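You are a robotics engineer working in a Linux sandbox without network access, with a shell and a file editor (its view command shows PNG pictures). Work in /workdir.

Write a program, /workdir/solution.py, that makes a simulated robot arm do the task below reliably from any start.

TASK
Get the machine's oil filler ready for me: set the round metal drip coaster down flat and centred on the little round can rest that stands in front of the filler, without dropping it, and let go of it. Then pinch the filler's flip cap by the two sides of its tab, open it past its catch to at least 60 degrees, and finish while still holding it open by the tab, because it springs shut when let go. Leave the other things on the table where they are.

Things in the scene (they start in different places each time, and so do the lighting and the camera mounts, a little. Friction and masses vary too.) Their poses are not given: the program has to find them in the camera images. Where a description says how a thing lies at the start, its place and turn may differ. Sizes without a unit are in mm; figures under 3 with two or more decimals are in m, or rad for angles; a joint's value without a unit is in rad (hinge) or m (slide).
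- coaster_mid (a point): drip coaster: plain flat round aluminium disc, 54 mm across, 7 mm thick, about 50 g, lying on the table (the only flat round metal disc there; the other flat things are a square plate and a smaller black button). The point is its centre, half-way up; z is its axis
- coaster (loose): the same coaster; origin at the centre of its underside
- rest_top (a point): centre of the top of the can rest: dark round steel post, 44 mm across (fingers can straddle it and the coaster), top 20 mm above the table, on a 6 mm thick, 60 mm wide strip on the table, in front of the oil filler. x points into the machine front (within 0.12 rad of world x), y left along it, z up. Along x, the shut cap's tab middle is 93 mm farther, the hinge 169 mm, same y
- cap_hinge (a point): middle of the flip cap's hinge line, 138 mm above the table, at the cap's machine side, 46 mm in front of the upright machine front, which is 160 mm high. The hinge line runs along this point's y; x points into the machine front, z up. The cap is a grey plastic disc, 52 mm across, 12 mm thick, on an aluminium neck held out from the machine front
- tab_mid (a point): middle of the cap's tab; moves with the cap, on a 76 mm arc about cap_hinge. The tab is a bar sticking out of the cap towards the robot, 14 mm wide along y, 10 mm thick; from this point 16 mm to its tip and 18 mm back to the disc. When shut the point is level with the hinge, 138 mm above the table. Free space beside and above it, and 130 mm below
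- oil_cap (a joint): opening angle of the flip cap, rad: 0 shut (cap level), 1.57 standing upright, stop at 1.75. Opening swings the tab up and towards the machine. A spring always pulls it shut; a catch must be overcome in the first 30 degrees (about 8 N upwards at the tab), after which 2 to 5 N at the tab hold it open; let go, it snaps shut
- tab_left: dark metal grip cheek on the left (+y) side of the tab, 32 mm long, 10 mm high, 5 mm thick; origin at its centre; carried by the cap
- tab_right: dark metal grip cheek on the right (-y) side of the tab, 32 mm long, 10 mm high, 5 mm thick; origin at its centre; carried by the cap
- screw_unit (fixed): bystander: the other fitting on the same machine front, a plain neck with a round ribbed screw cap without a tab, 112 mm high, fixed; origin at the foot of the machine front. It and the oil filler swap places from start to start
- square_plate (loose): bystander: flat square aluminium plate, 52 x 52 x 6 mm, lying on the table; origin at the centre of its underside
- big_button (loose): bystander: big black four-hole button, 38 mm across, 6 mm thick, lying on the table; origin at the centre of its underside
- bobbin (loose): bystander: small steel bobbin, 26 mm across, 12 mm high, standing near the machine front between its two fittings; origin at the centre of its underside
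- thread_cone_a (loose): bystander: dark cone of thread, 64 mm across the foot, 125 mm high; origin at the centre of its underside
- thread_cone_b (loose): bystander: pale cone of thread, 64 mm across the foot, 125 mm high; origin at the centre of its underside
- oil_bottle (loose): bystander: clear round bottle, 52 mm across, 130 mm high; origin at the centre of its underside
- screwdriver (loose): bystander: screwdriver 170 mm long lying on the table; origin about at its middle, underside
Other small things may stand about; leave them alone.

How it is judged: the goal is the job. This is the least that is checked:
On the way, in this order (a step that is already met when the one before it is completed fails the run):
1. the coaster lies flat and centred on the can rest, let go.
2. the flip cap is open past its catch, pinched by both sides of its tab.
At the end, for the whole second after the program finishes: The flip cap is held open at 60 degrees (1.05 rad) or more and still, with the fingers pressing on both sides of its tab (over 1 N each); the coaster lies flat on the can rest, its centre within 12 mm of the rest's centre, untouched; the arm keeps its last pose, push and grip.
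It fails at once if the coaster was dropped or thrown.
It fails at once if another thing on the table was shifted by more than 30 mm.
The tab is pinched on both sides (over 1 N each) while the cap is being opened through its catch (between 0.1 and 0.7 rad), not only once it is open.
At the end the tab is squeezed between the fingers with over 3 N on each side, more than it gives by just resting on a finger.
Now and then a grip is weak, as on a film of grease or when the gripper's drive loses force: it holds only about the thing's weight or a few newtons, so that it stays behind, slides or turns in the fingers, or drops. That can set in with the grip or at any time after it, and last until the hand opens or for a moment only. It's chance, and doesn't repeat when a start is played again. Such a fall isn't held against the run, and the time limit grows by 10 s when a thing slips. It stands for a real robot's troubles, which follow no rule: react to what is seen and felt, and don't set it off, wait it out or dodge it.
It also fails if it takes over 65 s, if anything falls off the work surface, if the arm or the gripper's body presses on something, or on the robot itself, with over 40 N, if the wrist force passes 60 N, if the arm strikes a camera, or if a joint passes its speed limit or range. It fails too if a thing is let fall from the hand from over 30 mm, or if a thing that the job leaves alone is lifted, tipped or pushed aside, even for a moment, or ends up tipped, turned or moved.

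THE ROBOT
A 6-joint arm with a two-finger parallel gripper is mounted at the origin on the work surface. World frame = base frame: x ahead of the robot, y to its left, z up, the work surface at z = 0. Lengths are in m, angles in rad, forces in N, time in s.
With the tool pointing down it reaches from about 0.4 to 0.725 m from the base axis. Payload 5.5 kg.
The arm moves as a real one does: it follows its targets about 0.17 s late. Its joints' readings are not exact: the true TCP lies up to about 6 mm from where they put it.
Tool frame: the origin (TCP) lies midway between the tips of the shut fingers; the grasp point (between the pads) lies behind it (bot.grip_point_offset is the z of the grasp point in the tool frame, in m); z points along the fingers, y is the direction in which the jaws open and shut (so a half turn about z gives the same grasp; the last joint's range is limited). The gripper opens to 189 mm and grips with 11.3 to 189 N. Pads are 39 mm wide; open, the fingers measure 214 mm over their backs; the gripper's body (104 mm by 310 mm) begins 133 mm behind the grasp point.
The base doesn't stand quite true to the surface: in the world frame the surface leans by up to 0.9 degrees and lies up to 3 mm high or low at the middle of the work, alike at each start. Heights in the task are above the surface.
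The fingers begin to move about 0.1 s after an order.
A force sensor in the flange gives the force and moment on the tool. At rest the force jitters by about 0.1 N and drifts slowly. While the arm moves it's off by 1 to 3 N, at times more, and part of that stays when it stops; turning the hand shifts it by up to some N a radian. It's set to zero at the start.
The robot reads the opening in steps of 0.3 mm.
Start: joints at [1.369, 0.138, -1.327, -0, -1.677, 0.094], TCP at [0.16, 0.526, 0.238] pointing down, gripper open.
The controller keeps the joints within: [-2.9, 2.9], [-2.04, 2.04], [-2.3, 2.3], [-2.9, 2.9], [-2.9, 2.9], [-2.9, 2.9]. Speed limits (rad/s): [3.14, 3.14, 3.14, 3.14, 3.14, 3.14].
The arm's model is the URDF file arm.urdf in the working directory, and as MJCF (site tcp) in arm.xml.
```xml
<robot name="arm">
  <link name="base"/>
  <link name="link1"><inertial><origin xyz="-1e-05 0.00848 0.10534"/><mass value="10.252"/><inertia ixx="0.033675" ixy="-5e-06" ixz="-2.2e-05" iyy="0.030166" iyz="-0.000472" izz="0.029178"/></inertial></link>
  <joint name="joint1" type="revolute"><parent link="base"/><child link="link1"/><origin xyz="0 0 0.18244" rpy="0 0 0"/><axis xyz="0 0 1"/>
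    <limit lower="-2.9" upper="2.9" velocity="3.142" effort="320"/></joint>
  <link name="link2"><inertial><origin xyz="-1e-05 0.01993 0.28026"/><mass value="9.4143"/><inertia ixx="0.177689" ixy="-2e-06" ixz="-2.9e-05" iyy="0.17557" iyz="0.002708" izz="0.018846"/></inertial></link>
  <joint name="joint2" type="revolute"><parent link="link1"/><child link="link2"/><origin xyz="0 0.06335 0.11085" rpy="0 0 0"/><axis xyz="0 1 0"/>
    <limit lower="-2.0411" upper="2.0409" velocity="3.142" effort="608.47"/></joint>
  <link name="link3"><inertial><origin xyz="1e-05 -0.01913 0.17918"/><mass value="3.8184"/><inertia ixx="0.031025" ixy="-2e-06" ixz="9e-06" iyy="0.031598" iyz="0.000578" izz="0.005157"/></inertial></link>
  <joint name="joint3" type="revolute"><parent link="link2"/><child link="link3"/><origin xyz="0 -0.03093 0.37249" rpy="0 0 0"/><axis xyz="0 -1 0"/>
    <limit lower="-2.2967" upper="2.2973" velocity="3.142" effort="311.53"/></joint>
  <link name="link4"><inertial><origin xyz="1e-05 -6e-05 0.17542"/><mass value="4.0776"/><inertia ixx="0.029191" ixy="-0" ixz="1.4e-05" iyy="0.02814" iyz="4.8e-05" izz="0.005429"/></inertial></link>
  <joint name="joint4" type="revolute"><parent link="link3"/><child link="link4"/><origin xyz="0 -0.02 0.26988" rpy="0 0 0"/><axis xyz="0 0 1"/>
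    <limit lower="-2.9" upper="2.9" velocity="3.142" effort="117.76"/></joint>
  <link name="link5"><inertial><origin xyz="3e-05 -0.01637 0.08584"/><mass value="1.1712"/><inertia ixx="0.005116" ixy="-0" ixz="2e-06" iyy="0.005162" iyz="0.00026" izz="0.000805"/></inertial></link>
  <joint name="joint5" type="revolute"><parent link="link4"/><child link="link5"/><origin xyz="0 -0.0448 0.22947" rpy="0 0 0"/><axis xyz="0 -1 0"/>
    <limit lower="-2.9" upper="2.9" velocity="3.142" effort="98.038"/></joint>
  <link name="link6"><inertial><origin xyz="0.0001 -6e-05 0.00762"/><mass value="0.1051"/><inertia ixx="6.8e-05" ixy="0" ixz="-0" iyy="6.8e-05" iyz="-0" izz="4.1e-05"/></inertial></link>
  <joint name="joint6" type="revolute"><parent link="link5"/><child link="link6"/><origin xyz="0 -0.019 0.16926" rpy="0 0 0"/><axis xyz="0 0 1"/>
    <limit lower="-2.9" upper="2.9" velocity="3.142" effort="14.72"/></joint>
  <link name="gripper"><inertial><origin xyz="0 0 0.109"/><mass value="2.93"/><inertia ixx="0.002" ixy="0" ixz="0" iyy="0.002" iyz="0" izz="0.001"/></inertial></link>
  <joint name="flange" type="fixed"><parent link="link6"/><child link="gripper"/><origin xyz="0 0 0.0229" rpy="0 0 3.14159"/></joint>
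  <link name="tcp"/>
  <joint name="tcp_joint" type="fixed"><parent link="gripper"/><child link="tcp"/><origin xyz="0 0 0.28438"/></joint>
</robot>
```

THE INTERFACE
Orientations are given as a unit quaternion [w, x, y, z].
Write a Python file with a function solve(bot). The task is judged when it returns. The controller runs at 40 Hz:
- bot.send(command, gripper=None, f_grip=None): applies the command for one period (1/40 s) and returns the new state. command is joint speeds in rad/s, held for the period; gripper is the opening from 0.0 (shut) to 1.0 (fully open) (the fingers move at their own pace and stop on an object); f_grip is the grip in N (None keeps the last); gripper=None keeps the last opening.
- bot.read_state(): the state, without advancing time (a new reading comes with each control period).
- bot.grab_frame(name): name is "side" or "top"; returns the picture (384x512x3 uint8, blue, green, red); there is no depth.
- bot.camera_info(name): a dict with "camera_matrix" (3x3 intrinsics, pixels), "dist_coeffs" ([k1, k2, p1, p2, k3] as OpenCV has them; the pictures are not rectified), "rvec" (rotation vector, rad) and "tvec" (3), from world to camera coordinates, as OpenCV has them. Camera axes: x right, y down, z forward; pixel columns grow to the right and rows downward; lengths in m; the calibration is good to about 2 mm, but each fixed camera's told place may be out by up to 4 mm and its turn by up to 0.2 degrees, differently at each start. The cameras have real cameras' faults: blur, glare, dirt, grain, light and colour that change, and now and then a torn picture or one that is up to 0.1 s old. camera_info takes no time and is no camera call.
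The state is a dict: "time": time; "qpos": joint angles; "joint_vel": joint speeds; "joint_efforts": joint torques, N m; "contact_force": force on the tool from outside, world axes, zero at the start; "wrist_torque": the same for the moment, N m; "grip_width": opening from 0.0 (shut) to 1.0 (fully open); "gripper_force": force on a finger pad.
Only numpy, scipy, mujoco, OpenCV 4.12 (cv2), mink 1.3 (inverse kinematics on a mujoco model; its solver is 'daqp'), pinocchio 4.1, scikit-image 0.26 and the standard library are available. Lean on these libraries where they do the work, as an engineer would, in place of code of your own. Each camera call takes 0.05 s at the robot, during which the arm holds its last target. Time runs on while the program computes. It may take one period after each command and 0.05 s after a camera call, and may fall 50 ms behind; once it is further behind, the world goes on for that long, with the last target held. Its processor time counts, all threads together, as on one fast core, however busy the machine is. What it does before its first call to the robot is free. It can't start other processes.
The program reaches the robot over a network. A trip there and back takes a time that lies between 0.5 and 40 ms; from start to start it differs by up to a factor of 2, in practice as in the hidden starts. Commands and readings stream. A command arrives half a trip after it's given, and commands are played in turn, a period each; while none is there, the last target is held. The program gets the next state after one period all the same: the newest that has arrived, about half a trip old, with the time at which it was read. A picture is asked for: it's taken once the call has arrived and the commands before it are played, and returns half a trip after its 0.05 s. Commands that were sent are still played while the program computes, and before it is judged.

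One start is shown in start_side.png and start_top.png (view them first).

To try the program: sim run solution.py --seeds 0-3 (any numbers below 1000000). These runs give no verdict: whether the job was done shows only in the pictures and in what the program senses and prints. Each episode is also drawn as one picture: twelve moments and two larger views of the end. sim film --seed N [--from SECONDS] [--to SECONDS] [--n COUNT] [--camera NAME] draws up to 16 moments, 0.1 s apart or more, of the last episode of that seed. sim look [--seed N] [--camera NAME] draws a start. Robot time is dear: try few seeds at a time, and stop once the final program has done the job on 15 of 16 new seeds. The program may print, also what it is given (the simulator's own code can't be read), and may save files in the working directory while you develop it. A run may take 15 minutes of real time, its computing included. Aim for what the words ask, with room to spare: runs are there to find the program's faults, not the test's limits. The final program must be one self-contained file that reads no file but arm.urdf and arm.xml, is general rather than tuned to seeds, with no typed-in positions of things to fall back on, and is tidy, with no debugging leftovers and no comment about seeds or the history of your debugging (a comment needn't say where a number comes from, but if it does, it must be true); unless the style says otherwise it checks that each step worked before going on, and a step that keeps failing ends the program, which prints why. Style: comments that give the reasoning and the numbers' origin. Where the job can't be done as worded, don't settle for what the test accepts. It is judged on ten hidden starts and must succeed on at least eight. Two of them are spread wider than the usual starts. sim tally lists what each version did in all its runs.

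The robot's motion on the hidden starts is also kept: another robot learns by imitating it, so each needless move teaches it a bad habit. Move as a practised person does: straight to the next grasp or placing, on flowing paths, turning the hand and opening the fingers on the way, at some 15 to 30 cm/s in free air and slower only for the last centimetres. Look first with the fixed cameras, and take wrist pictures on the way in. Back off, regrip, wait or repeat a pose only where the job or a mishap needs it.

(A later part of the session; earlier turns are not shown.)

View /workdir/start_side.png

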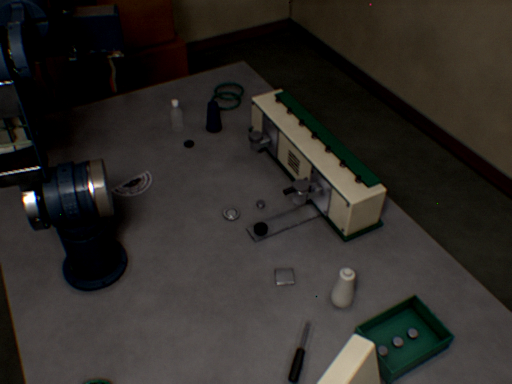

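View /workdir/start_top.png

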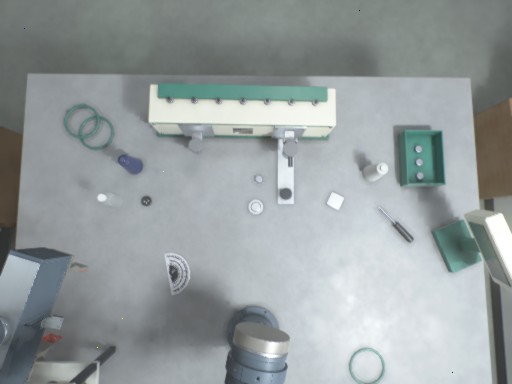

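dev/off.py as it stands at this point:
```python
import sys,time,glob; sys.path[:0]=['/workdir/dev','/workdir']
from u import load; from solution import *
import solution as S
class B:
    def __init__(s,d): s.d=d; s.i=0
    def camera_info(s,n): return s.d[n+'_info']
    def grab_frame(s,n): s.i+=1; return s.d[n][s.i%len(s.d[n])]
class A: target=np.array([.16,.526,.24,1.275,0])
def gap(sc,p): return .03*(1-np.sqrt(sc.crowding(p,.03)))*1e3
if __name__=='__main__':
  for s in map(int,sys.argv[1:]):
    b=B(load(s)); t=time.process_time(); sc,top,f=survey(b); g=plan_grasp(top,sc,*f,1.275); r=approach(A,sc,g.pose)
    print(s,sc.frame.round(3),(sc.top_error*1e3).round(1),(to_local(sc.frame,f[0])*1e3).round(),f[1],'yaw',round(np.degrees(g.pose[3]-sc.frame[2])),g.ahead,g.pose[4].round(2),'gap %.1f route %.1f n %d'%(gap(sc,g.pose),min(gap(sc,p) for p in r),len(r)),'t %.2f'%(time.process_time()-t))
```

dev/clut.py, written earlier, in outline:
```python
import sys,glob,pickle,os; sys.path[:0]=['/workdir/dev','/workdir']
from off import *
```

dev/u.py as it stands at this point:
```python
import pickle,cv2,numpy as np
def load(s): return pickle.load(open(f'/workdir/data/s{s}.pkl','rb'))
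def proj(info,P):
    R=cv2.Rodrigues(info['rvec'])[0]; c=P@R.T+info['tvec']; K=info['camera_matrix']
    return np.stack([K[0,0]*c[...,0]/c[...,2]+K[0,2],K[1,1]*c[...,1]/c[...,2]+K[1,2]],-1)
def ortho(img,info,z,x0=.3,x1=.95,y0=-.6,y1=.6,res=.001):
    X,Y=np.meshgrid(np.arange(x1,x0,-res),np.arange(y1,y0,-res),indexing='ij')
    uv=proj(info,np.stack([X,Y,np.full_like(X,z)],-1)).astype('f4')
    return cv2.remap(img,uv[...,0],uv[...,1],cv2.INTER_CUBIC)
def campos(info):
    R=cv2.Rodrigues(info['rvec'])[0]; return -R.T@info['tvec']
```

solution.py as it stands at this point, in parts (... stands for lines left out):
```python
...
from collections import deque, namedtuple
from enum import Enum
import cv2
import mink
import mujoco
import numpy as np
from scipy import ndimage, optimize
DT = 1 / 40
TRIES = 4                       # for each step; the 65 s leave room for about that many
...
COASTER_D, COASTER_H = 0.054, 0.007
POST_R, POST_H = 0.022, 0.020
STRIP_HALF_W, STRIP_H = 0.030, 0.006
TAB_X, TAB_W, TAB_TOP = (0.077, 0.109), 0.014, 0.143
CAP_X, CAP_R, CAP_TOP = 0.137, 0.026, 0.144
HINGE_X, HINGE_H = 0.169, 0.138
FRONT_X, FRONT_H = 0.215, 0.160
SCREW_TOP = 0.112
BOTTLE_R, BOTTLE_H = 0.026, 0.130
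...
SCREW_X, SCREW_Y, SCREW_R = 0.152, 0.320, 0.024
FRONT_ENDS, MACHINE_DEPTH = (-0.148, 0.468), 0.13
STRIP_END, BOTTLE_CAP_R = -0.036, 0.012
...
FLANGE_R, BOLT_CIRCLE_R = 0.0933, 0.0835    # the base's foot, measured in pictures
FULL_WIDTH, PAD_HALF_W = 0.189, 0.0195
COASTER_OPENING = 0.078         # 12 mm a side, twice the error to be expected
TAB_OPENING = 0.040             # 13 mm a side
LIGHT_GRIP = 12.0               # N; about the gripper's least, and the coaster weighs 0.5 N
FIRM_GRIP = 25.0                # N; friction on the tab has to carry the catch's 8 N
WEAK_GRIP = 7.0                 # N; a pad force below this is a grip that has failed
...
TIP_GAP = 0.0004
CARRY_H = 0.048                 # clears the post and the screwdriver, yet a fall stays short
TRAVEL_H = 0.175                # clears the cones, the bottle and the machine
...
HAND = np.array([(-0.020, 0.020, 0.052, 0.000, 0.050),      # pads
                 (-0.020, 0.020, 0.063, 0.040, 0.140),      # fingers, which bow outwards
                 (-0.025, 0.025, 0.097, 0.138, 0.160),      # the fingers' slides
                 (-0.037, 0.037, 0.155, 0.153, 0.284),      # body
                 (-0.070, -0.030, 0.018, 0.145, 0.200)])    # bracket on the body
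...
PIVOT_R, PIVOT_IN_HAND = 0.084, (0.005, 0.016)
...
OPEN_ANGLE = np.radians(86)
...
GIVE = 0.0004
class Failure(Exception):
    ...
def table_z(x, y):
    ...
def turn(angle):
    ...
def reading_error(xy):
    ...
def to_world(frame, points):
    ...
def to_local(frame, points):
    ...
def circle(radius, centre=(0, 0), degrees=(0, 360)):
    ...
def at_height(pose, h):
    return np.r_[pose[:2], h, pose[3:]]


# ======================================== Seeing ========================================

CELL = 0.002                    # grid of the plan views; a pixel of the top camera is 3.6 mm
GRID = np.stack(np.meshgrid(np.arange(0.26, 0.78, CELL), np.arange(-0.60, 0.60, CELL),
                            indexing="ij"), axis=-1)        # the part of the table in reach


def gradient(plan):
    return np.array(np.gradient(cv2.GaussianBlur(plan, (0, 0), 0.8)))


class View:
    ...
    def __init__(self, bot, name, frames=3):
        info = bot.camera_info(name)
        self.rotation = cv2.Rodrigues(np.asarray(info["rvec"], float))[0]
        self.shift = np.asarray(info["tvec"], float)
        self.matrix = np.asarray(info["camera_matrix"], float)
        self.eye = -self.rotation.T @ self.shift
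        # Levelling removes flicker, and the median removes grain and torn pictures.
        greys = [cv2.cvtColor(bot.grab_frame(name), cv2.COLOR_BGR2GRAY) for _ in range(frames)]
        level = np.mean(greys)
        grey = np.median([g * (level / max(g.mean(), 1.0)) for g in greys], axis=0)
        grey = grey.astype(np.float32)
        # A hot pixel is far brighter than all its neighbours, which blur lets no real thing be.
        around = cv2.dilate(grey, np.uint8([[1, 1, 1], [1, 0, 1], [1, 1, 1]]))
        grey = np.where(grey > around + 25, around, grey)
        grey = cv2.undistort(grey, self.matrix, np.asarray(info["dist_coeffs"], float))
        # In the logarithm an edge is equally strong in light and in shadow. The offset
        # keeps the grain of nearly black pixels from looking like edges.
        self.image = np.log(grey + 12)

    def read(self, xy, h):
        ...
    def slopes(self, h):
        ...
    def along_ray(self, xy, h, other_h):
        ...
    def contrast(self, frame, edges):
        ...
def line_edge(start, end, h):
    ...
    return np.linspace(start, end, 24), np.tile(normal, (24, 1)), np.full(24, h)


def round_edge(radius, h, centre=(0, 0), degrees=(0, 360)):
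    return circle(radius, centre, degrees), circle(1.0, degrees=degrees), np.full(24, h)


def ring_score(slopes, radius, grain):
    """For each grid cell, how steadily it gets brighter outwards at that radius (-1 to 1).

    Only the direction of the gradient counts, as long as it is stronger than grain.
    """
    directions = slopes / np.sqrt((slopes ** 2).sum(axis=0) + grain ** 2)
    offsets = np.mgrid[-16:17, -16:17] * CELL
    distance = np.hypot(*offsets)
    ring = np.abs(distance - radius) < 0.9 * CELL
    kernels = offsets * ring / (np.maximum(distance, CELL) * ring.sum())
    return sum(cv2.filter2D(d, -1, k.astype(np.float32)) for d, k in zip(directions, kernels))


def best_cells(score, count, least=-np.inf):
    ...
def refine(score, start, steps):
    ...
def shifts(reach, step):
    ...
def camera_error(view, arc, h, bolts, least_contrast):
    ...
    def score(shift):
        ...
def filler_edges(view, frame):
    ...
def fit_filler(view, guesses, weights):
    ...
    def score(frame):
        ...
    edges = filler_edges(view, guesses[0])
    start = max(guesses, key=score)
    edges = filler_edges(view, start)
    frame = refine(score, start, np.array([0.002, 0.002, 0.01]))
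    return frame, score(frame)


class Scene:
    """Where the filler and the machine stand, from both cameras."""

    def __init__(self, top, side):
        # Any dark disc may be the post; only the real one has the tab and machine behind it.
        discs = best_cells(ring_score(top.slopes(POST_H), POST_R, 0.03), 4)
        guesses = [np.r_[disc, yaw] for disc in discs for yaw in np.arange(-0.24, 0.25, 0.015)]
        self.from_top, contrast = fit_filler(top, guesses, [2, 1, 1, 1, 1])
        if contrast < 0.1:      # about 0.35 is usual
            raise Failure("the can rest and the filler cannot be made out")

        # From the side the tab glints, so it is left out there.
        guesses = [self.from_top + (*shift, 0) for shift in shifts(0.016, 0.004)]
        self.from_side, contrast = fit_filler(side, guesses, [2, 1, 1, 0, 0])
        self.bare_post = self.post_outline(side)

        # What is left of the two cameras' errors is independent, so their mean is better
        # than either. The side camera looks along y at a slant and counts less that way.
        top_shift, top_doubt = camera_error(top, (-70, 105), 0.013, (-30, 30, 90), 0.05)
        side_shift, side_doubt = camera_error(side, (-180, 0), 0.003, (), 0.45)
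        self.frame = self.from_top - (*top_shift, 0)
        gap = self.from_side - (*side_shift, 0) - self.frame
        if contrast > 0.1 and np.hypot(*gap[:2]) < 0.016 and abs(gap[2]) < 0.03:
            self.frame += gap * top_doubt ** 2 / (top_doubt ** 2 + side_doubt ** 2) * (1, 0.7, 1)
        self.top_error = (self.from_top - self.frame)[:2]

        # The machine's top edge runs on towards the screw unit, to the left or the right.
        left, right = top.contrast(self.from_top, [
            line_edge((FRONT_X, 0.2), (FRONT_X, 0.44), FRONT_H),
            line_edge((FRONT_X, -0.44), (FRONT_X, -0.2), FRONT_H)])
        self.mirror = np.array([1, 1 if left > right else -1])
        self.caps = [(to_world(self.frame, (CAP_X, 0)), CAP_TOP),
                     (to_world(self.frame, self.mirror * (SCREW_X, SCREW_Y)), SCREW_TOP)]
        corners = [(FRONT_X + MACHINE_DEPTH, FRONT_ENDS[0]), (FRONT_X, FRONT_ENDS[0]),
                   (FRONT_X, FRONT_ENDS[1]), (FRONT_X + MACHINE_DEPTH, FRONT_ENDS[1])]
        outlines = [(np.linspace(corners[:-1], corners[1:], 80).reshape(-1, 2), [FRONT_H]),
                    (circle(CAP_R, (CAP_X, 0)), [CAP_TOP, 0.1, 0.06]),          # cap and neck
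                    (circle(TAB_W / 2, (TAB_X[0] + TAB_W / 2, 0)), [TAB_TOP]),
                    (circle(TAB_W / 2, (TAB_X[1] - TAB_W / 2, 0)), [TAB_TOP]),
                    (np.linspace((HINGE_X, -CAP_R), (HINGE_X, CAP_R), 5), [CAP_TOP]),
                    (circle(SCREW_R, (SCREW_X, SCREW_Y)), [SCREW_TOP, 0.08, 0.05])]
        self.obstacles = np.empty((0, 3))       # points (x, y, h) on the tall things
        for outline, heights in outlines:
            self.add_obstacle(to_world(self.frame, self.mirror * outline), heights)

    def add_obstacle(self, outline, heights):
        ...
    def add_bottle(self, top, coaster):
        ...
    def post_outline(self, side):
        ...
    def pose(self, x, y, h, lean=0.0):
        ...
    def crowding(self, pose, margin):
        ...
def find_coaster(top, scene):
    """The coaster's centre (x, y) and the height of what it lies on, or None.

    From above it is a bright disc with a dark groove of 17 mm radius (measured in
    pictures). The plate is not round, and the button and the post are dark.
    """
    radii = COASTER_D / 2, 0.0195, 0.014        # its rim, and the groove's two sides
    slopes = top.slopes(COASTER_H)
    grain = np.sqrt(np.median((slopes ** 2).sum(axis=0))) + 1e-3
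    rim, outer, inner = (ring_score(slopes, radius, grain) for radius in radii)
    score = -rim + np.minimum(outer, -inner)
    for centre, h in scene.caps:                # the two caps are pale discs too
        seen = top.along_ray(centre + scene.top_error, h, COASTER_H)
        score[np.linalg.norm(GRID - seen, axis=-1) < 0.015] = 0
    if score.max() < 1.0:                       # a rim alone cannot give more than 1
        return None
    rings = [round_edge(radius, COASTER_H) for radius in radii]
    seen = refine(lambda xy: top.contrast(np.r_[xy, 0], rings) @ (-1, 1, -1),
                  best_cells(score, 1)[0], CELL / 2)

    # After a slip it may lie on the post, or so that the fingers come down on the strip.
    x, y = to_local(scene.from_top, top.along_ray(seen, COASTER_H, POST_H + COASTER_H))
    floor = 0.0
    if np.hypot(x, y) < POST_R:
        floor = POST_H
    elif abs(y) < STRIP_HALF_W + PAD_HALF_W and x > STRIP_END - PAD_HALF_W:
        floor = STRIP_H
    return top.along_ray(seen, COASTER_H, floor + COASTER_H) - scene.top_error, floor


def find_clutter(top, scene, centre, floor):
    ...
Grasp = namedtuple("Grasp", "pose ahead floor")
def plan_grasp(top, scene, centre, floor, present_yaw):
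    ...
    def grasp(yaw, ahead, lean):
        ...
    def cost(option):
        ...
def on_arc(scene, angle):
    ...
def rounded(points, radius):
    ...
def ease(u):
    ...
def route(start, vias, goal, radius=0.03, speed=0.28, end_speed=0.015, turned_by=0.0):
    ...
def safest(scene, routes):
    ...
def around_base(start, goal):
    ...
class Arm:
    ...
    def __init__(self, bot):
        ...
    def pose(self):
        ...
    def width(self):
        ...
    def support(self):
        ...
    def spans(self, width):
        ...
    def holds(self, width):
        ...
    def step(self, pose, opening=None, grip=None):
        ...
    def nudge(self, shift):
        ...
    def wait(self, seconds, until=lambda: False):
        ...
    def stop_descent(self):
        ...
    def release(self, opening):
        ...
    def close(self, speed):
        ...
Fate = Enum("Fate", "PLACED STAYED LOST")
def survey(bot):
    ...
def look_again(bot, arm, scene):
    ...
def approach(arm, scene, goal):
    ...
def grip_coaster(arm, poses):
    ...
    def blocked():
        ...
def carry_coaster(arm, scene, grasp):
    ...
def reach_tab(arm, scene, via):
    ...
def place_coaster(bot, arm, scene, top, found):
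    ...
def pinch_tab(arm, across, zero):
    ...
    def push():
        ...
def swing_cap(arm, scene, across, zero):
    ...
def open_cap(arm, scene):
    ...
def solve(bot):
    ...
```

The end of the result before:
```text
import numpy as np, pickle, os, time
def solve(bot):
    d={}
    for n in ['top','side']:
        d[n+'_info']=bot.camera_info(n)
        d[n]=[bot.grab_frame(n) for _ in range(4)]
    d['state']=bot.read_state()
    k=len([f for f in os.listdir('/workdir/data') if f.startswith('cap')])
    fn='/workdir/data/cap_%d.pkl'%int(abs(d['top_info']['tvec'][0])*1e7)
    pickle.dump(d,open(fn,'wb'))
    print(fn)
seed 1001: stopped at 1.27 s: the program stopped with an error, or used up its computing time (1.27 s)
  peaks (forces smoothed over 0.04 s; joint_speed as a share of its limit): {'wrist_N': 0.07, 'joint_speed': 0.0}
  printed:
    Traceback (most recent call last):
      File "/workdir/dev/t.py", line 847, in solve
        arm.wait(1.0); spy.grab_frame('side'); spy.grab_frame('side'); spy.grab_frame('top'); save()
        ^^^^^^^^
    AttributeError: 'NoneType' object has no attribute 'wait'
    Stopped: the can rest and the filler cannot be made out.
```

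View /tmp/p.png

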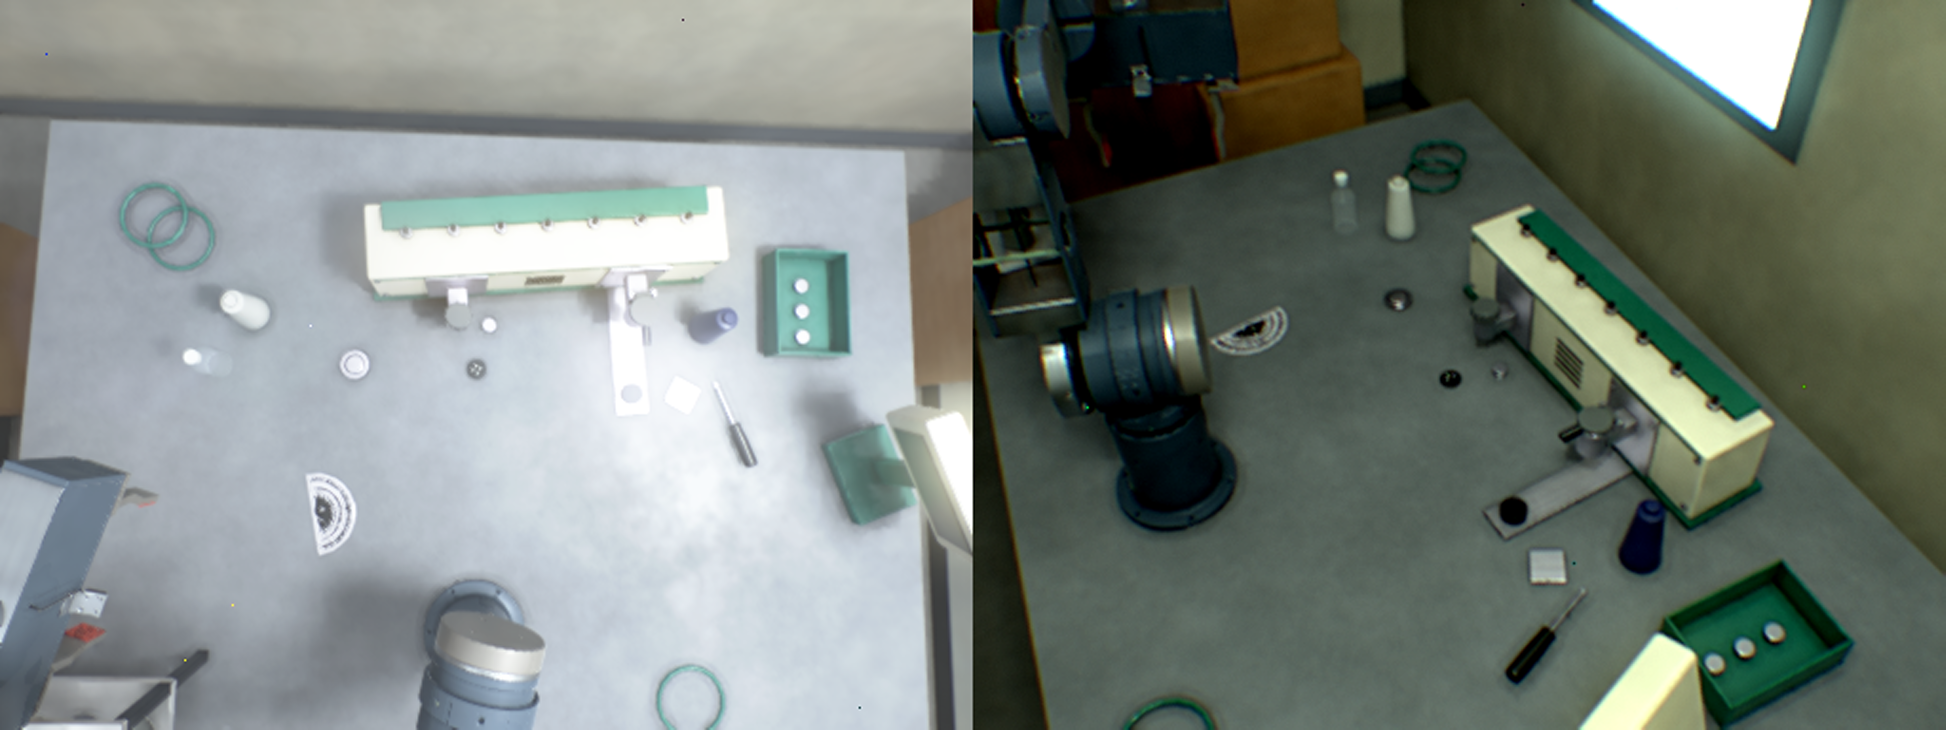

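```bash
cd /workdir && cat > dev/cand.py <<'E'
import sys,glob,os; sys.path[:0]=['/workdir/dev','/workdir']
from off import *
np.set_printoptions(precision=3,suppress=True,linewidth=200)
for s in sorted(int(os.path.basename(f)[1:-4]) for f in glob.glob('data/s[0-9]*.pkl')):
    b=B(load(s)); top,side=View(b,'top'),View(b,'side')
    R=[]
    for d in best_cells(ring_score(top.slopes(POST_H),POST_R,.03),4):
        f,c=fit_filler(top,[np.r_[d,y] for y in np.arange(-.24,.25,.015)],[2,1,1,1,1])
        g,c2=fit_filler(side,[f+(*sh,0) for sh in shifts(.016,.004)],[2,1,1,0,0]); R.append((c,c2,f,g))
    print(s,' | '.join('%.2f %.2f'%r[:2] for r in R),R[0][2],R[0][3]-R[0][2], top.contrast(R[0][2],filler_edges(top,R[0][2])))
E
python dev/cand.py
```

```text
0 0.41 0.62 | 0.11 0.22 | 0.06 0.13 | 0.05 0.28 [ 0.489 -0.136 -0.115] [-0.008 -0.002 -0.001] [0.419 0.328 0.348 0.445 0.499]
1 0.35 0.58 | 0.14 0.27 | 0.05 0.20 | 0.06 0.12 [ 0.46  -0.068  0.109] [ 0.    -0.012 -0.006] [0.329 0.344 0.322 0.421 0.372]
2 0.36 0.63 | 0.09 0.35 | 0.07 0.13 | 0.06 0.27 [ 0.417 -0.229 -0.099] [-0.001  0.007  0.003] [0.384 0.445 0.47  0.185 0.289]
3 0.38 0.70 | 0.12 0.19 | 0.10 0.17 | 0.12 0.13 [ 0.421 -0.259  0.022] [-0.002 -0.    -0.002] [0.379 0.465 0.458 0.194 0.38 ]
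4 0.39 0.70 | 0.10 0.28 | 0.09 0.13 | 0.13 0.10 [ 0.468 -0.166 -0.099] [-0.001  0.001  0.   ] [0.41  0.3   0.272 0.394 0.526]
5 0.35 0.30 | 0.05 0.13 | 0.05 0.07 | 0.08 0.22 [ 0.473  0.224 -0.052] [-0.002  0.003  0.007] [0.364 0.267 0.298 0.494 0.337]
6 0.40 0.64 | 0.12 0.21 | 0.09 0.23 | 0.07 0.23 [ 0.46   0.239 -0.026] [ 0.004  0.002 -0.001] [0.41  0.297 0.319 0.6   0.382]
7 0.38 0.56 | 0.08 0.14 | 0.08 0.27 | 0.06 0.24 [ 0.468 -0.207 -0.061] [-0.002  0.006  0.   ] [0.435 0.483 0.504 0.117 0.296]
8 0.38 0.52 | 0.14 0.32 | 0.09 0.16 | 0.09 0.19 [0.396 0.2   0.07 ] [-0.006 -0.007  0.003] [0.437 0.296 0.266 0.514 0.317]
9 0.31 0.59 | 0.10 0.33 | 0.05 0.23 | 0.07 0.23 [0.504 0.062 0.069] [-0.012  0.002 -0.002] [0.388 0.133 0.165 0.405 0.401]
10 0.38 0.73 | 0.12 0.19 | 0.08 0.18 | 0.03 0.11 [ 0.425 -0.082 -0.087] [-0.002  0.006  0.002] [0.385 0.298 0.317 0.423 0.472]
11 0.25 0.55 | 0.10 0.20 | 0.06 0.08 | 0.04 0.13 [ 0.465  0.263 -0.107] [ 0.005  0.005 -0.004] [0.266 0.18  0.11  0.346 0.327]
12 0.45 0.79 | 0.10 0.29 | 0.15 0.16 | 0.07 0.21 [ 0.438 -0.012 -0.079] [-0.007  0.001  0.008] [0.414 0.472 0.468 0.461 0.454]
13 0.38 0.71 | 0.20 0.62 | 0.07 0.19 | 0.06 0.20 [ 0.455 -0.055 -0.055] [-0.008  0.001 -0.001] [0.356 0.382 0.395 0.425 0.36 ]
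14 0.41 0.54 | 0.11 0.22 | 0.07 0.14 | 0.06 0.17 [0.476 0.129 0.093] [-0.003 -0.006 -0.007] [0.377 0.503 0.461 0.466 0.253]
15 0.45 0.80 | 0.11 0.19 | 0.09 0.34 | 0.06 0.21 [ 0.45   0.087 -0.106] [-0.003 -0.004 -0.005] [0.416 0.511 0.472 0.468 0.421]
16 0.44 0.73 | 0.11 0.35 | 0.14 0.17 | 0.06 0.20 [ 0.467 -0.118 -0.036] [0.002 0.002 0.001] [0.422 0.38  0.371 0.524 0.518]
17 0.42 0.57 | 0.10 0.23 | 0.07 0.27 | 0.07 0.28 [ 0.418  0.166 -0.03 ] [ 0.002 -0.002  0.002] [0.447 0.302 0.321 0.554 0.461]
18 0.32 0.42 | 0.06 0.14 | 0.07 0.07 | 0.06 0.20 [ 0.503  0.243 -0.096] [-0.     0.007 -0.006] [0.341 0.262 0.133 0.5   0.333]
19 0.39 0.73 | 0.06 0.19 | 0.13 0.16 | 0.03 0.09 [ 0.42   0.236 -0.1  ] [-0.001 -0.001 -0.004] [0.397 0.469 0.429 0.445 0.202]
20 0.36 0.64 | 0.09 0.18 | 0.07 0.16 | 0.04 0.13 [0.458 0.172 0.009] [-0.002 -0.002 -0.004] [0.359 0.309 0.295 0.425 0.418]
21 0.42 0.67 | 0.09 0.16 | 0.08 0.20 | 0.08 0.34 [ 0.514  0.285 -0.098] [-0.009 -0.007 -0.005] [0.381 0.504 0.496 0.545 0.239]
22 0.39 0.62 | 0.06 0.36 | 0.08 0.24 | 0.10 0.27 [0.498 0.218 0.04 ] [-0.003  0.005 -0.01 ] [0.396 0.543 0.478 0.514 0.006]
23 0.43 0.70 | 0.11 0.19 | 0.07 0.25 | 0.07 0.27 [ 0.432 -0.11  -0.093] [-0.008  0.     0.003] [0.413 0.432 0.427 0.523 0.387]
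115 0.19 0.63 | 0.11 0.35 | 0.06 0.23 | 0.05 0.28 [ 0.497 -0.132  0.083] [-0.002 -0.005 -0.003] [0.211 0.244 0.251 0.057 0.194]
118 0.27 0.66 | 0.08 0.25 | 0.03 0.11 | 0.08 0.06 [ 0.45  -0.14  -0.066] [ 0.008 -0.003 -0.004] [0.291 0.187 0.207 0.294 0.337]
133 0.30 0.67 | 0.08 0.28 | 0.06 0.19 | 0.05 0.09 [ 0.498 -0.209  0.019] [-0.008 -0.011 -0.   ] [0.283 0.328 0.365 0.287 0.257]
143 0.40 0.54 | 0.09 0.21 | 0.05 0.10 | 0.08 0.19 [ 0.411 -0.171  0.039] [-0.009 -0.006  0.001] [0.399 0.433 0.411 0.215 0.56 ]
163 0.39 0.46 | 0.07 0.15 | 0.09 0.21 | 0.07 0.38 [ 0.428 -0.168  0.077] [-0.     0.01  -0.003] [0.414 0.471 0.452 0.135 0.431]
166 0.39 0.78 | 0.08 0.26 | 0.08 0.17 | 0.06 0.19 [ 0.465  0.243 -0.064] [-0.003  0.    -0.003] [0.438 0.447 0.404 0.417 0.195]
187 0.34 0.78 | 0.14 0.35 | 0.07 0.30 | 0.07 0.30 [ 0.438  0.23  -0.042] [ 0.001 -0.004 -0.008] [ 0.375  0.51   0.487  0.399 -0.082]
188 0.34 0.51 | 0.11 0.19 | 0.12 0.11 | 0.06 0.12 [0.46  0.144 0.027] [-0.002  0.002  0.003] [0.315 0.292 0.302 0.464 0.379]
197 0.29 0.69 | 0.09 0.16 | 0.09 0.27 | 0.07 0.27 [ 0.426 -0.135  0.024] [ 0.008  0.003 -0.009] [0.283 0.417 0.426 0.143 0.205]
209 0.39 0.74 | 0.14 0.28 | 0.09 0.22 | 0.06 0.29 [ 0.416 -0.165 -0.116] [0.004 0.007 0.002] [0.448 0.497 0.491 0.063 0.42 ]
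1001 0.07 0.17 | 0.10 0.18 | 0.06 0.12 | 0.05 0.21 [0.483 0.004 0.143] [-0.008 -0.008 -0.054] [ 0.167 -0.013 -0.025 -0.001  0.137]
```

```bash
cd /workdir && cat > dev/cand2.py <<'E'
import sys,glob,os; sys.path[:0]=['/workdir/dev','/workdir']
from off import *
from clut import cases
np.set_printoptions(precision=3,suppress=True,linewidth=200)
def rank(score,p):
    c=best_cells(score,200); d=np.linalg.norm(c-p,axis=1); return np.argmax(d<.016) if (d<.016).any() else 999
def grain(sl): return np.sqrt(np.median((sl**2).sum(0)))+1e-3
b=B(load(1001)); top,side=View(b,'top'),View(b,'side'); sl=top.slopes(POST_H); print(grain(sl))
c=best_cells(ring_score(sl,POST_R,grain(sl)),4); print(c); print(best_cells(ring_score(side.slopes(.013),POST_R+.002,.03),4))
for d in c:
    f,cc=fit_filler(top,[np.r_[d,y] for y in np.arange(-.24,.25,.015)],[2,1,1,1,1]); g,c2=fit_filler(side,[f+(*sh,0) for sh in shifts(.016,.004)],[2,1,1,0,0]); print(f,cc,g,c2,top.contrast(f,filler_edges(top,f)))
R=[]
for s,(sc,top,f) in cases().items():
    sl=top.slopes(POST_H); r=[rank(ring_score(sl,POST_R,g),sc.from_top[:2]) for g in (.03,.01,grain(sl),2*grain(sl))]
    r2=-1
    if os.path.exists(f'data/s{s}.pkl'):
        side=View(B(load(s)),'side'); r2=rank(ring_score(side.slopes(.013),POST_R+.002,.03),sc.from_side[:2])
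    R.append(r+[r2])
R=np.array(R); print([np.bincount(R[:,k]) for k in range(4)], np.bincount(R[R[:,4]>=0,4]))
im=View(b,'top').read(GRID,POST_H)[::-1,::-1]; im=im-cv2.GaussianBlur(im,(0,0),15); cv2.imwrite('/tmp/p.png',cv2.resize(np.clip(128+im*900,0,255).astype('u1'),None,fx=2.5,fy=2.5))
E
python dev/cand2.py
```

View /tmp/p.png

```text
0.0037368387
[[ 0.48   0.006]
 [ 0.442 -0.29 ]
 [ 0.566 -0.016]
 [ 0.6    0.084]]
[[ 0.444 -0.284]
 [ 0.48   0.006]
 [ 0.55  -0.55 ]
 [ 0.732 -0.552]]
[0.483 0.006 0.118] 0.06932274083374068 [ 0.475 -0.004  0.085] 0.16987979225814342 [ 0.163 -0.025 -0.028  0.001  0.142]
[ 0.439 -0.291  0.081] 0.11327490955591202 [ 0.441 -0.285  0.09 ] 0.7351894080638885 [0.039 0.131 0.128 0.123 0.22 ]
[ 0.57  -0.018  0.134] 0.027583461849846874 [ 0.558 -0.014  0.087] 0.15191527269780636 [0.045 0.034 0.042 0.    0.   ]
[ 0.6    0.082 -0.221] 0.06024922209326178 [ 0.585  0.075 -0.137] 0.11535665020346642 [0.154 0.003 0.015 0.024 0.013]
[array([144]), array([115,  29]), array([70, 74]), array([113,  31])] [28  5  0  0  0  0  0  0  0  0  0  0  0  0  0  0  0  0  0  0  0  0  0  0  0  0  0  0  0  0  0  0  0  0  0  0  0  0  0  0  0  0  0  1]
```

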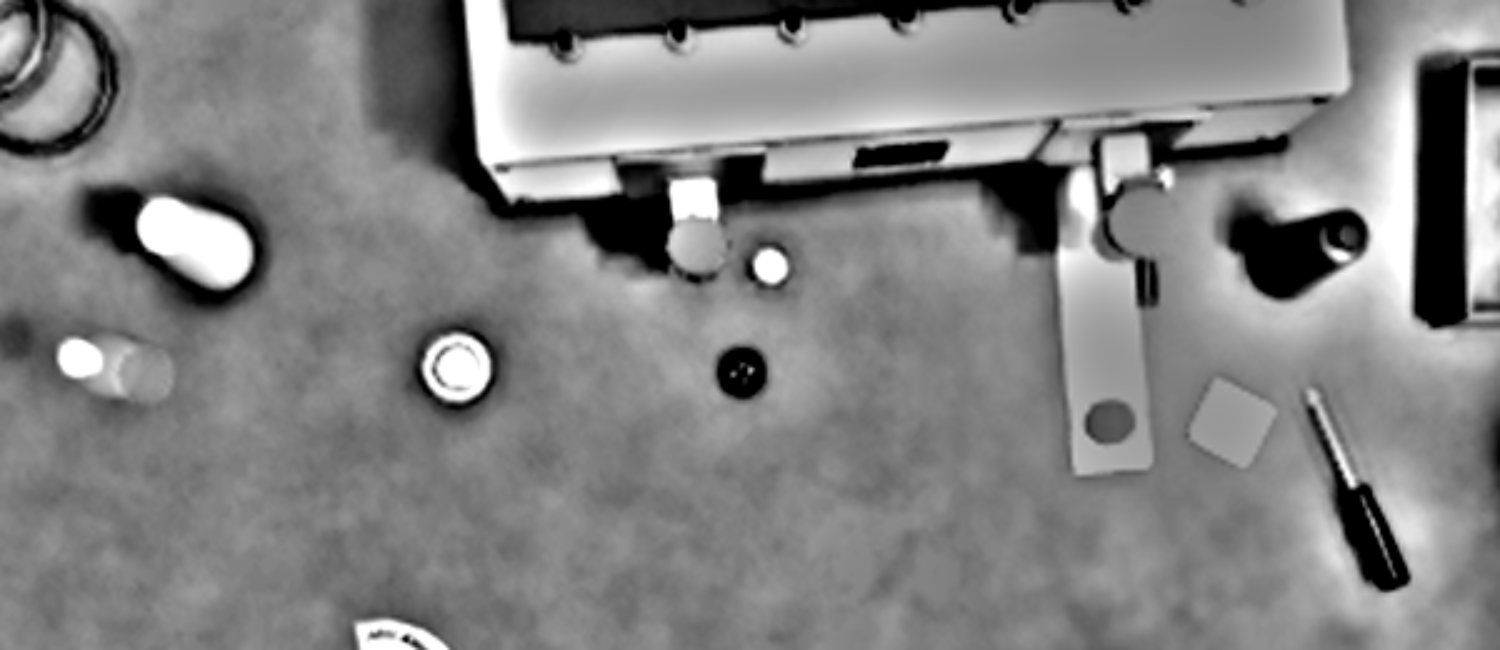

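```bash
cd /workdir && cat > dev/cand3.py <<'E'
import sys,glob,os; sys.path[:0]=['/workdir/dev','/workdir']
from off import *
from clut import cases
np.set_printoptions(precision=2,suppress=True,linewidth=200)
R=[]
for s,(sc,top,f) in cases().items():
    sl=top.slopes(COASTER_H); g=np.sqrt(np.median((sl**2).sum(0)))+1e-3
    rim,o,i=(ring_score(sl,r,g) for r in (.027,.0195,.014)); score=-rim+np.minimum(o,-i)
    for c,h in sc.caps: score[np.linalg.norm(GRID-top.along_ray(c+sc.top_error,h,COASTER_H),axis=-1)<.015]=0
    m=np.linalg.norm(GRID-f[0]-sc.top_error,axis=-1)<.03; k=np.unravel_index(np.argmax(score*~m),m.shape)
    R.append((s,score[m].max(),(-rim)[m].max(),score[~m].max(),-rim[k],*GRID[k]))
R=np.array(R); print(R[np.argsort(R[:,1])[:8]]); print(R[np.argsort(-R[:,3])[:8]])
d=load(1001); im=d['top'][0]; print(im[203:212,352:368,0]); print(im[203:212,352:368,2]); print(im[207,322:345].T)
E
python dev/cand3.py
```

```text
[[118.     1.1    0.94   0.53   0.26   0.45   0.01]
 [133.     1.23   0.82   0.5    0.49   0.71  -0.46]
 [186.     1.26   0.99   0.71   0.84   0.48  -0.01]
 [203.     1.3    0.95   0.64   0.85   0.47   0.53]
 [208.     1.3    0.94   0.67   0.58   0.26   0.33]
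 [218.     1.33   0.92   0.83   0.81   0.52   0.33]
 [212.     1.33   0.85   0.8    0.78   0.47   0.33]
 [115.     1.36   0.94   0.66   0.87   0.42   0.02]]
[[193.     1.6    0.99   0.88   0.84   0.51   0.5 ]
 [199.     1.53   0.99   0.87   0.54   0.76  -0.27]
 [105.     1.61   0.99   0.84   0.84   0.48   0.28]
 [ 11.     1.56   0.93   0.84   0.85   0.47   0.37]
 [154.     1.59   1.     0.83   0.73   0.45   0.49]
 [126.     1.55   0.99   0.83   0.87   0.53   0.02]
 [192.     1.67   1.     0.83   0.84   0.48  -0.33]
 [ 19.     1.84   1.     0.83   0.74   0.47   0.56]]
[[253 255 255 255 255 255 255 255 255 255 255 255 255 255 254 248]
 [255 255 255 255 255 255 255 255 255 255 255 255 255 255 255 255]
 [255 255 255 255 255 255 255 255 255 255 255 255 255 255 255 255]
 [255 255 255 255 255 255 255 255 255 255 255 255 255 255 255 255]
 [255 255 255 255 255 255 255 255 255 255 255 255 255 255 255 255]
 [255 255 255 255 255 255 255 255 255 255 255 255 255 255 255 254]
 [255 255 255 255 255 255 255 255 255 255 255 255 255 255 255 249]
 [255 255 255 255 255 255 255 255 255 255 255 255 255 255 254 248]
 [255 255 255 255 255 255 255 255 255 255 255 255 255 255 250 249]]
[[247 254 255 255 255 255 255 255 255 255 255 255 255 255 252 243]
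 [251 255 255 255 255 255 255 255 255 255 255 255 255 255 255 255]
 [254 255 255 255 255 255 255 255 255 255 255 255 255 255 255 255]
 [255 255 255 255 255 255 255 255 255 255 255 255 255 255 255 255]
 [255 255 255 255 255 255 255 255 255 255 255 255 255 255 255 255]
 [255 255 255 255 255 255 255 255 255 255 255 255 255 255 255 253]
 [255 255 255 255 255 255 255 255 255 255 255 255 255 255 255 245]
 [255 255 255 255 255 255 255 255 255 255 255 255 255 255 253 242]
 [255 255 255 255 255 255 255 255 255 255 255 255 255 255 245 243]]
[[242 246 255 255 251 232 240 242 243 243 243 244 244 244 244 246 255 255 255 250 249 250 251]
 [234 239 255 255 247 222 230 233 234 235 236 237 237 236 237 238 253 255 254 246 245 246 247]
 [230 236 254 255 246 221 226 228 229 230 231 232 233 232 232 234 252 255 254 244 242 243 244]]
```

```bash
cd /workdir && cp solution.py /tmp/old_solution.py && python - <<'E'
s=open('solution.py').read()
old=s[s.index("        # Any dark disc may be the post; only"):s.index("        self.bare_post = self.post_outline(side)")]
s=s.replace(old,'''        # Any dark disc may be the post; only the real one has the tab and machine behind it.
        # Glare can wash out one picture, so the two are asked together.
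        slopes = top.slopes(POST_H)
        discs = best_cells(ring_score(slopes, POST_R, grain_of(slopes)), 4)
        fits = [fit_both(top, side, disc) for disc in discs]
        self.from_top, self.from_side, contrasts = max(fits, key=lambda fit: sum(fit[2]))
        if sum(contrasts) < 0.3:        # about 1 is usual
            raise Failure("the can rest and the filler cannot be made out")
''')
s=s.replace('''        gap = self.from_side - (*side_shift, 0) - self.frame
        if contrast > 0.1 and np.hypot(*gap[:2]) < 0.016 and abs(gap[2]) < 0.03:
''','''        gap = self.from_side - (*side_shift, 0) - self.frame
        if contrasts[1] > 0.1 and np.hypot(*gap[:2]) < 0.016:
''')
s=s.replace('''class Scene:
''','''def fit_both(top, side, post):
    """The filler frame near post as each camera sees it, and the two contrasts."""
    guesses = [np.r_[post, yaw] for yaw in np.arange(-0.24, 0.25, 0.015)]
    from_top, top_contrast = fit_filler(top, guesses, [2, 1, 1, 1, 1])
    # From the side the tab glints, so it is left out there.
    guesses = [from_top + (*shift, 0) for shift in shifts(0.016, 0.004)]
    from_side, side_contrast = fit_filler(side, guesses, [2, 1, 1, 0, 0])
    # Farther apart than the cameras' errors allow, they are not seeing the same thing.
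    gap = from_side - from_top
    agree = np.hypot(*gap[:2]) < 0.022 and abs(gap[2]) < 0.03
    return from_top, from_side, (top_contrast, side_contrast if agree else 0.0)


class Scene:
''')
s=s.replace('''def ring_score(''','''def grain_of(slopes):
    """The usual size of the gradient; most of the table is bare, so this is noise."""
    return np.sqrt(np.median((slopes ** 2).sum(axis=0))) + 1e-3


def ring_score(''',1)
s=s.replace('''    grain = np.sqrt(np.median((slopes ** 2).sum(axis=0))) + 1e-3
    rim, outer, inner = (ring_score(slopes, radius, grain) for radius in radii)
    score = -rim + np.minimum(outer, -inner)
''','''    rim, outer, inner = (ring_score(slopes, radius, grain_of(slopes)) for radius in radii)
    # Where glare burns the picture out to white the groove is lost, so the rim must do.
    burnt_out = top.read(GRID, COASTER_H) > np.log(245 + 12)
    score = -rim + np.minimum(outer, -inner) + 0.15 * burnt_out
''')
s=s.replace("    if score.max() < 1.0:                       # a rim alone cannot give more than 1","    if score.max() < 1.0:                       # the rim gives 1 at the most")
open('solution.py','w').write(s)
E
cat > dev/reg.py <<'E'
import sys,glob,os,pickle; sys.path[:0]=['/workdir/dev','/workdir']
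from off import *
from clut import cases
np.set_printoptions(precision=2,suppress=True,linewidth=200)
C=cases(); I=[load(s) for s in range(24)]; info=dict(I[0]['top_info'],rvec=np.mean([i['top_info']['rvec'] for i in I],0),tvec=np.mean([i['top_info']['tvec'] for i in I],0))
T=[]
for s in list(C)+[1001]:
    if s in (119,159,181): continue
    real=os.path.exists(f'data/s{s}.pkl')
    b=B(load(s)) if real else B(dict(top_info=info,top=[cv2.imread(f'data/look/t{s}.png')],side_info=I[0]['side_info'],side=[np.full((384,512,3),90,'u1')]))
    t=time.process_time()
    try: sc,top,f=survey(b)
    except Failure as e: print(s,real,e); continue
    T.append(time.process_time()-t)
    if real:
        sl=top.slopes(POST_H); side=View(b,'side'); c=np.sort([sum(fit_both(top,side,d)[2]) for d in best_cells(ring_score(sl,POST_R,grain_of(sl)),4)]); print(s,c[::-1][:2],end='; ')
    if s==1001: print(sc.frame,sc.from_top,sc.from_side,sc.mirror,sc.top_error*1e3,f,sc.bare_post); continue
    d=np.r_[sc.frame-C[s][0].frame,f[0]-C[s][2][0]]*1e3
    if np.abs(d[[0,1,3,4]]).max()>.7 or abs(d[2])>5: print('\nDIFF',s,real,d)
print(np.percentile(T,[50,100]))
d=load(1001); top=View(B(d),'top'); sc=Scene(top,View(B(d),'side'))
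from u import proj
for xy in (.37,-.36),(.40,-.22),(.35,-.3):
    e=dict(d,top=[]); big=np.zeros((384*8,512*8),'f4'); cv2.fillPoly(big,[np.int32((proj(d['top_info'],np.c_[circle(.027,xy),np.full(24,.004)])+.5)*8)],1); m=cv2.GaussianBlur(cv2.resize(big,(512,384),interpolation=cv2.INTER_AREA),(0,0),.8)[...,None]
    for im in d['top'][:3]:
        im=im.copy(); im[178:206,172:200]=im[178:206,200:228]; e['top'].append(np.clip(im+m*60,0,255).astype('u1'))
    print(xy,find_coaster(View(B(e),'top'),sc))
E
python dev/reg.py
```

```text
108 False the can rest and the filler cannot be made out
112 False the can rest and the filler cannot be made out
115 [0.83 0.29]; 116 False the can rest and the filler cannot be made out
118 [0.93 0.14]; 123 False the can rest and the filler cannot be made out
127 False the can rest and the filler cannot be made out
133 [1.   0.38]; 139 False the can rest and the filler cannot be made out
143 [0.94 0.28]; 150 False the can rest and the filler cannot be made out
151 False the can rest and the filler cannot be made out
156 False the can rest and the filler cannot be made out
161 False the can rest and the filler cannot be made out
163 [0.85 0.31]; 166 [1.17 0.35]; 168 False the can rest and the filler cannot be made out
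187 [1.05 0.14]; 188 [0.86 0.3 ]; 189 False the can rest and the filler cannot be made out
193 False the can rest and the filler cannot be made out
194 False the can rest and the filler cannot be made out
197 [0.98 0.35]; 198 False the can rest and the filler cannot be made out
204 False the can rest and the filler cannot be made out
208 False the can rest and the filler cannot be made out
209 [1.14 0.29]; 211 False the can rest and the filler cannot be made out
23 [1.14 0.31]; 5 [0.65 0.18]; 14 [0.95 0.11]; 6 [1.05 0.32]; 15 [1.24 0.3 ]; 7 [0.93 0.22]; 12 [1.22 0.39]; 17 [1.   0.34]; 10 [1.12 0.31]; 9 [0.91 0.43]; 22 [1.01 0.43]; 8 [0.89 0.25]; 13 [1.09 0.81]; 20 [1.   0.09]; 21 [1.12 0.24]; 3 [1.08 0.3 ]; 1 [0.93 0.23]; 11 [0.75 0.33]; 19 [1.12 0.25]; 0 [1.04 0.33]; 4 [1.09 0.38]; 2 [0.99 0.44]; 18 [0.73 0.2 ]; 16 [1.16 0.31]; 1001 [0.85 0.24]; [ 0.44 -0.29  0.09] [ 0.44 -0.29  0.08] [ 0.44 -0.28  0.09] [1 1] [-0.12 -2.1 ] (array([0.49, 0.24]), 0.0) 0.92391276
[0.42 0.64]
(0.37, -0.36) None
(0.4, -0.22) (array([ 0.4 , -0.22]), 0.0)
(0.35, -0.3) None
```

```bash
cd /workdir && python - <<'E'
s=open('solution.py').read()
s=s.replace('''        # Glare can wash out one picture, so the two are asked together.
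''','''        # Glare can wash out one picture, so both vote. The top one sees the tab and counts double.
''').replace("max(fits, key=lambda fit: sum(fit[2]))","max(fits, key=lambda fit: np.dot(fit[2], (2, 1)))").replace("if sum(contrasts) < 0.3: ","if sum(contrasts) < 0.2: ")
open('solution.py','w').write(s)
E
cat > /tmp/b.py <<'E'
import sys; sys.path[:0]=['/workdir/dev','/workdir']
from off import *
from u import proj
d=load(1001); top=View(B(d),'top'); sc=Scene(top,View(B(d),'side')); O=[]
for xy in (.37,-.36),(.40,-.22),(.35,-.3),(.33,-.4),(.5,-.38),(.45,-.19):
    e=dict(d,top=[]); big=np.zeros((384*8,512*8),'f4'); cv2.fillPoly(big,[np.int32((proj(d['top_info'],np.c_[circle(.027,xy),np.full(24,.004)])+.5)*8)],1); m=cv2.GaussianBlur(cv2.resize(big,(512,384),interpolation=cv2.INTER_AREA),(0,0),.8)[...,None]
    for im in d['top'][:3]:
        im=im.copy(); im[178:206,172:200]=im[178:206,200:228]; e['top'].append(np.clip(im+m*60,0,255).astype('u1'))
    v=View(B(e),'top'); sl=v.slopes(.007); rim,o,i=(ring_score(sl,r,grain_of(sl)) for r in (.027,.0195,.014)); mm=np.linalg.norm(GRID-xy,axis=-1)<.008; k=np.unravel_index(np.argmax(-rim*mm),mm.shape)
    print(xy,-rim[k],o[k],i[k],np.exp(v.read(GRID,.007)[k])-12,(-rim+np.minimum(o,-i))[~(np.linalg.norm(GRID-xy,axis=-1)<.02)].max(),grain_of(sl)); O.append(e['top'][0][170:280,290:410])
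cv2.imwrite('/tmp/p.png',cv2.resize(np.clip((np.hstack(O).astype('f4')-180)*3.4,0,255).astype('u1'),None,fx=2.5,fy=2.5))
E
python /tmp/b.py
```

View /tmp/p.png

```text
(0.37, -0.36) 0.66501355 0.005909892 3.8831513e-06 254.78116 0.7170408 0.0037206383
(0.4, -0.22) 0.9587018 0.0659191 -8.058373e-05 254.78156 0.71707976 0.0037175347
(0.35, -0.3) 0.6529267 0.011467928 -6.0455677e-06 254.78104 0.7170938 0.0037159324
(0.33, -0.4) 0.71630704 0.007706997 2.09786e-06 254.78091 0.71707034 0.0037181852
(0.5, -0.38) 0.5785557 0.0061107883 -1.1560156e-05 254.78027 0.71704876 0.003716209
(0.45, -0.19) 0.9771378 0.09852727 -0.00011411286 254.78116 0.71703875 0.0037181634
```

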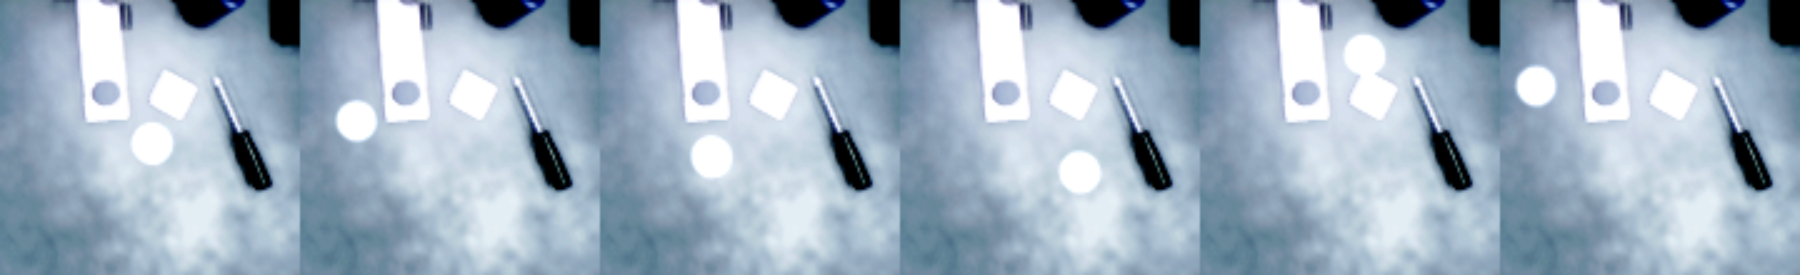

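```bash
cd /workdir && python - <<'E'
s=open('solution.py').read()
old=s[s.index("    # Where glare burns the picture"):s.index("    for centre, h in scene.caps:")]
s=s.replace(old,'''    score = -rim + np.minimum(outer, -inner)
    # Where glare burns it out to white, it loses the groove and swells by about a pixel's
    # blur. A nearly perfect rim is then enough.
    burnt_out = top.read(GRID, COASTER_H) > np.log(245 + LOG_OFFSET)
    swollen = ring_score(slopes, COASTER_D / 2 + 0.002, grain_of(slopes))
    score = np.maximum(score, burnt_out * (0.15 - np.minimum(rim, swollen)))
''')
s=s.replace('''        # In the logarithm an edge is equally strong in light and in shadow. The offset
        # keeps the grain of nearly black pixels from looking like edges.
        self.image = np.log(grey + 12)''','''        # In the logarithm an edge is equally strong in light and in shadow.
        self.image = np.log(grey + LOG_OFFSET)''')
s=s.replace('''# the part of the table in reach
''','''# the part of the table in reach
LOG_OFFSET = 12                 # grey levels; keeps the grain of black from looking like edges
''')
s=s.replace("    if score.max() < 1.0:                       # the rim gives 1 at the most","    if score.max() < 1.0:                       # other things gave up to 0.9 in sample starts")
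open('solution.py','w').write(s)
E
sed -i 's/for xy in (.37,-.36),(.40,-.22),(.35,-.3):/for xy in (.37,-.36),(.40,-.22),(.35,-.3),(.33,-.4),(.45,-.19):/; s/print(xy,find_coaster(View(B(e),.top.),sc))/r=find_coaster(View(B(e),"top"),sc); print(xy,r and (r[0]+sc.top_error-xy)*1e3)/; s/; print(s,c\[::-1\]\[:2\],end=.; .)//' dev/reg.py; python dev/reg.py
cat > /tmp/c.py <<'E'
import sys; sys.path[:0]=['/workdir/dev','/workdir']
from off import *
from clut import cases
R=[]
for s,(sc,top,f) in cases().items():
    sl=top.slopes(COASTER_H); g=grain_of(sl)
    rim,o,i,sw=(ring_score(sl,r,g) for r in (.027,.0195,.014,.029)); score=np.maximum(-rim+np.minimum(o,-i),(top.read(GRID,.007)>np.log(257))*(.15-np.minimum(rim,sw)))
    for c,h in sc.caps: score[np.linalg.norm(GRID-top.along_ray(c+sc.top_error,h,COASTER_H),axis=-1)<.015]=0
    m=np.linalg.norm(GRID-f[0]-sc.top_error,axis=-1)<.03; k=np.unravel_index(np.argmax(score*~m),m.shape)
    R.append((s,score[m].max(),score[~m].max(),*GRID[k]))
R=np.array(R).round(2); np.set_printoptions(suppress=True); print(R[np.argsort(R[:,1])[:3]]); print(R[np.argsort(-R[:,2])[:8]])
E
python /tmp/c.py
```

```text
[ 0.44 -0.29  0.09] [ 0.44 -0.29  0.08] [ 0.44 -0.28  0.09] [1 1] [-0.12 -2.1 ] (array([0.49, 0.24]), 0.0) 0.92391276
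[0.46 0.62]
(0.37, -0.36) [-4.29 -0.62]
(0.4, -0.22) [-0.55  1.03]
(0.35, -0.3) [0.93 4.28]
(0.33, -0.4) [5.06 0.19]
(0.45, -0.19) [-0.73  0.16]
[[118.     1.12   0.92   0.61  -0.49]
 [133.     1.23   0.5    0.71  -0.46]
 [186.     1.26   0.71   0.48  -0.01]]
[[106.     1.42   1.07   0.43   0.34]
 [ 17.     1.68   1.07   0.49   0.34]
 [105.     1.61   1.06   0.48   0.28]
 [126.     1.55   1.05   0.53   0.02]
 [192.     1.67   1.05   0.48  -0.33]
 [218.     1.33   1.05   0.52   0.33]
 [157.     1.61   1.05   0.47   0.38]
 [134.     1.57   1.04   0.48  -0.35]]
```

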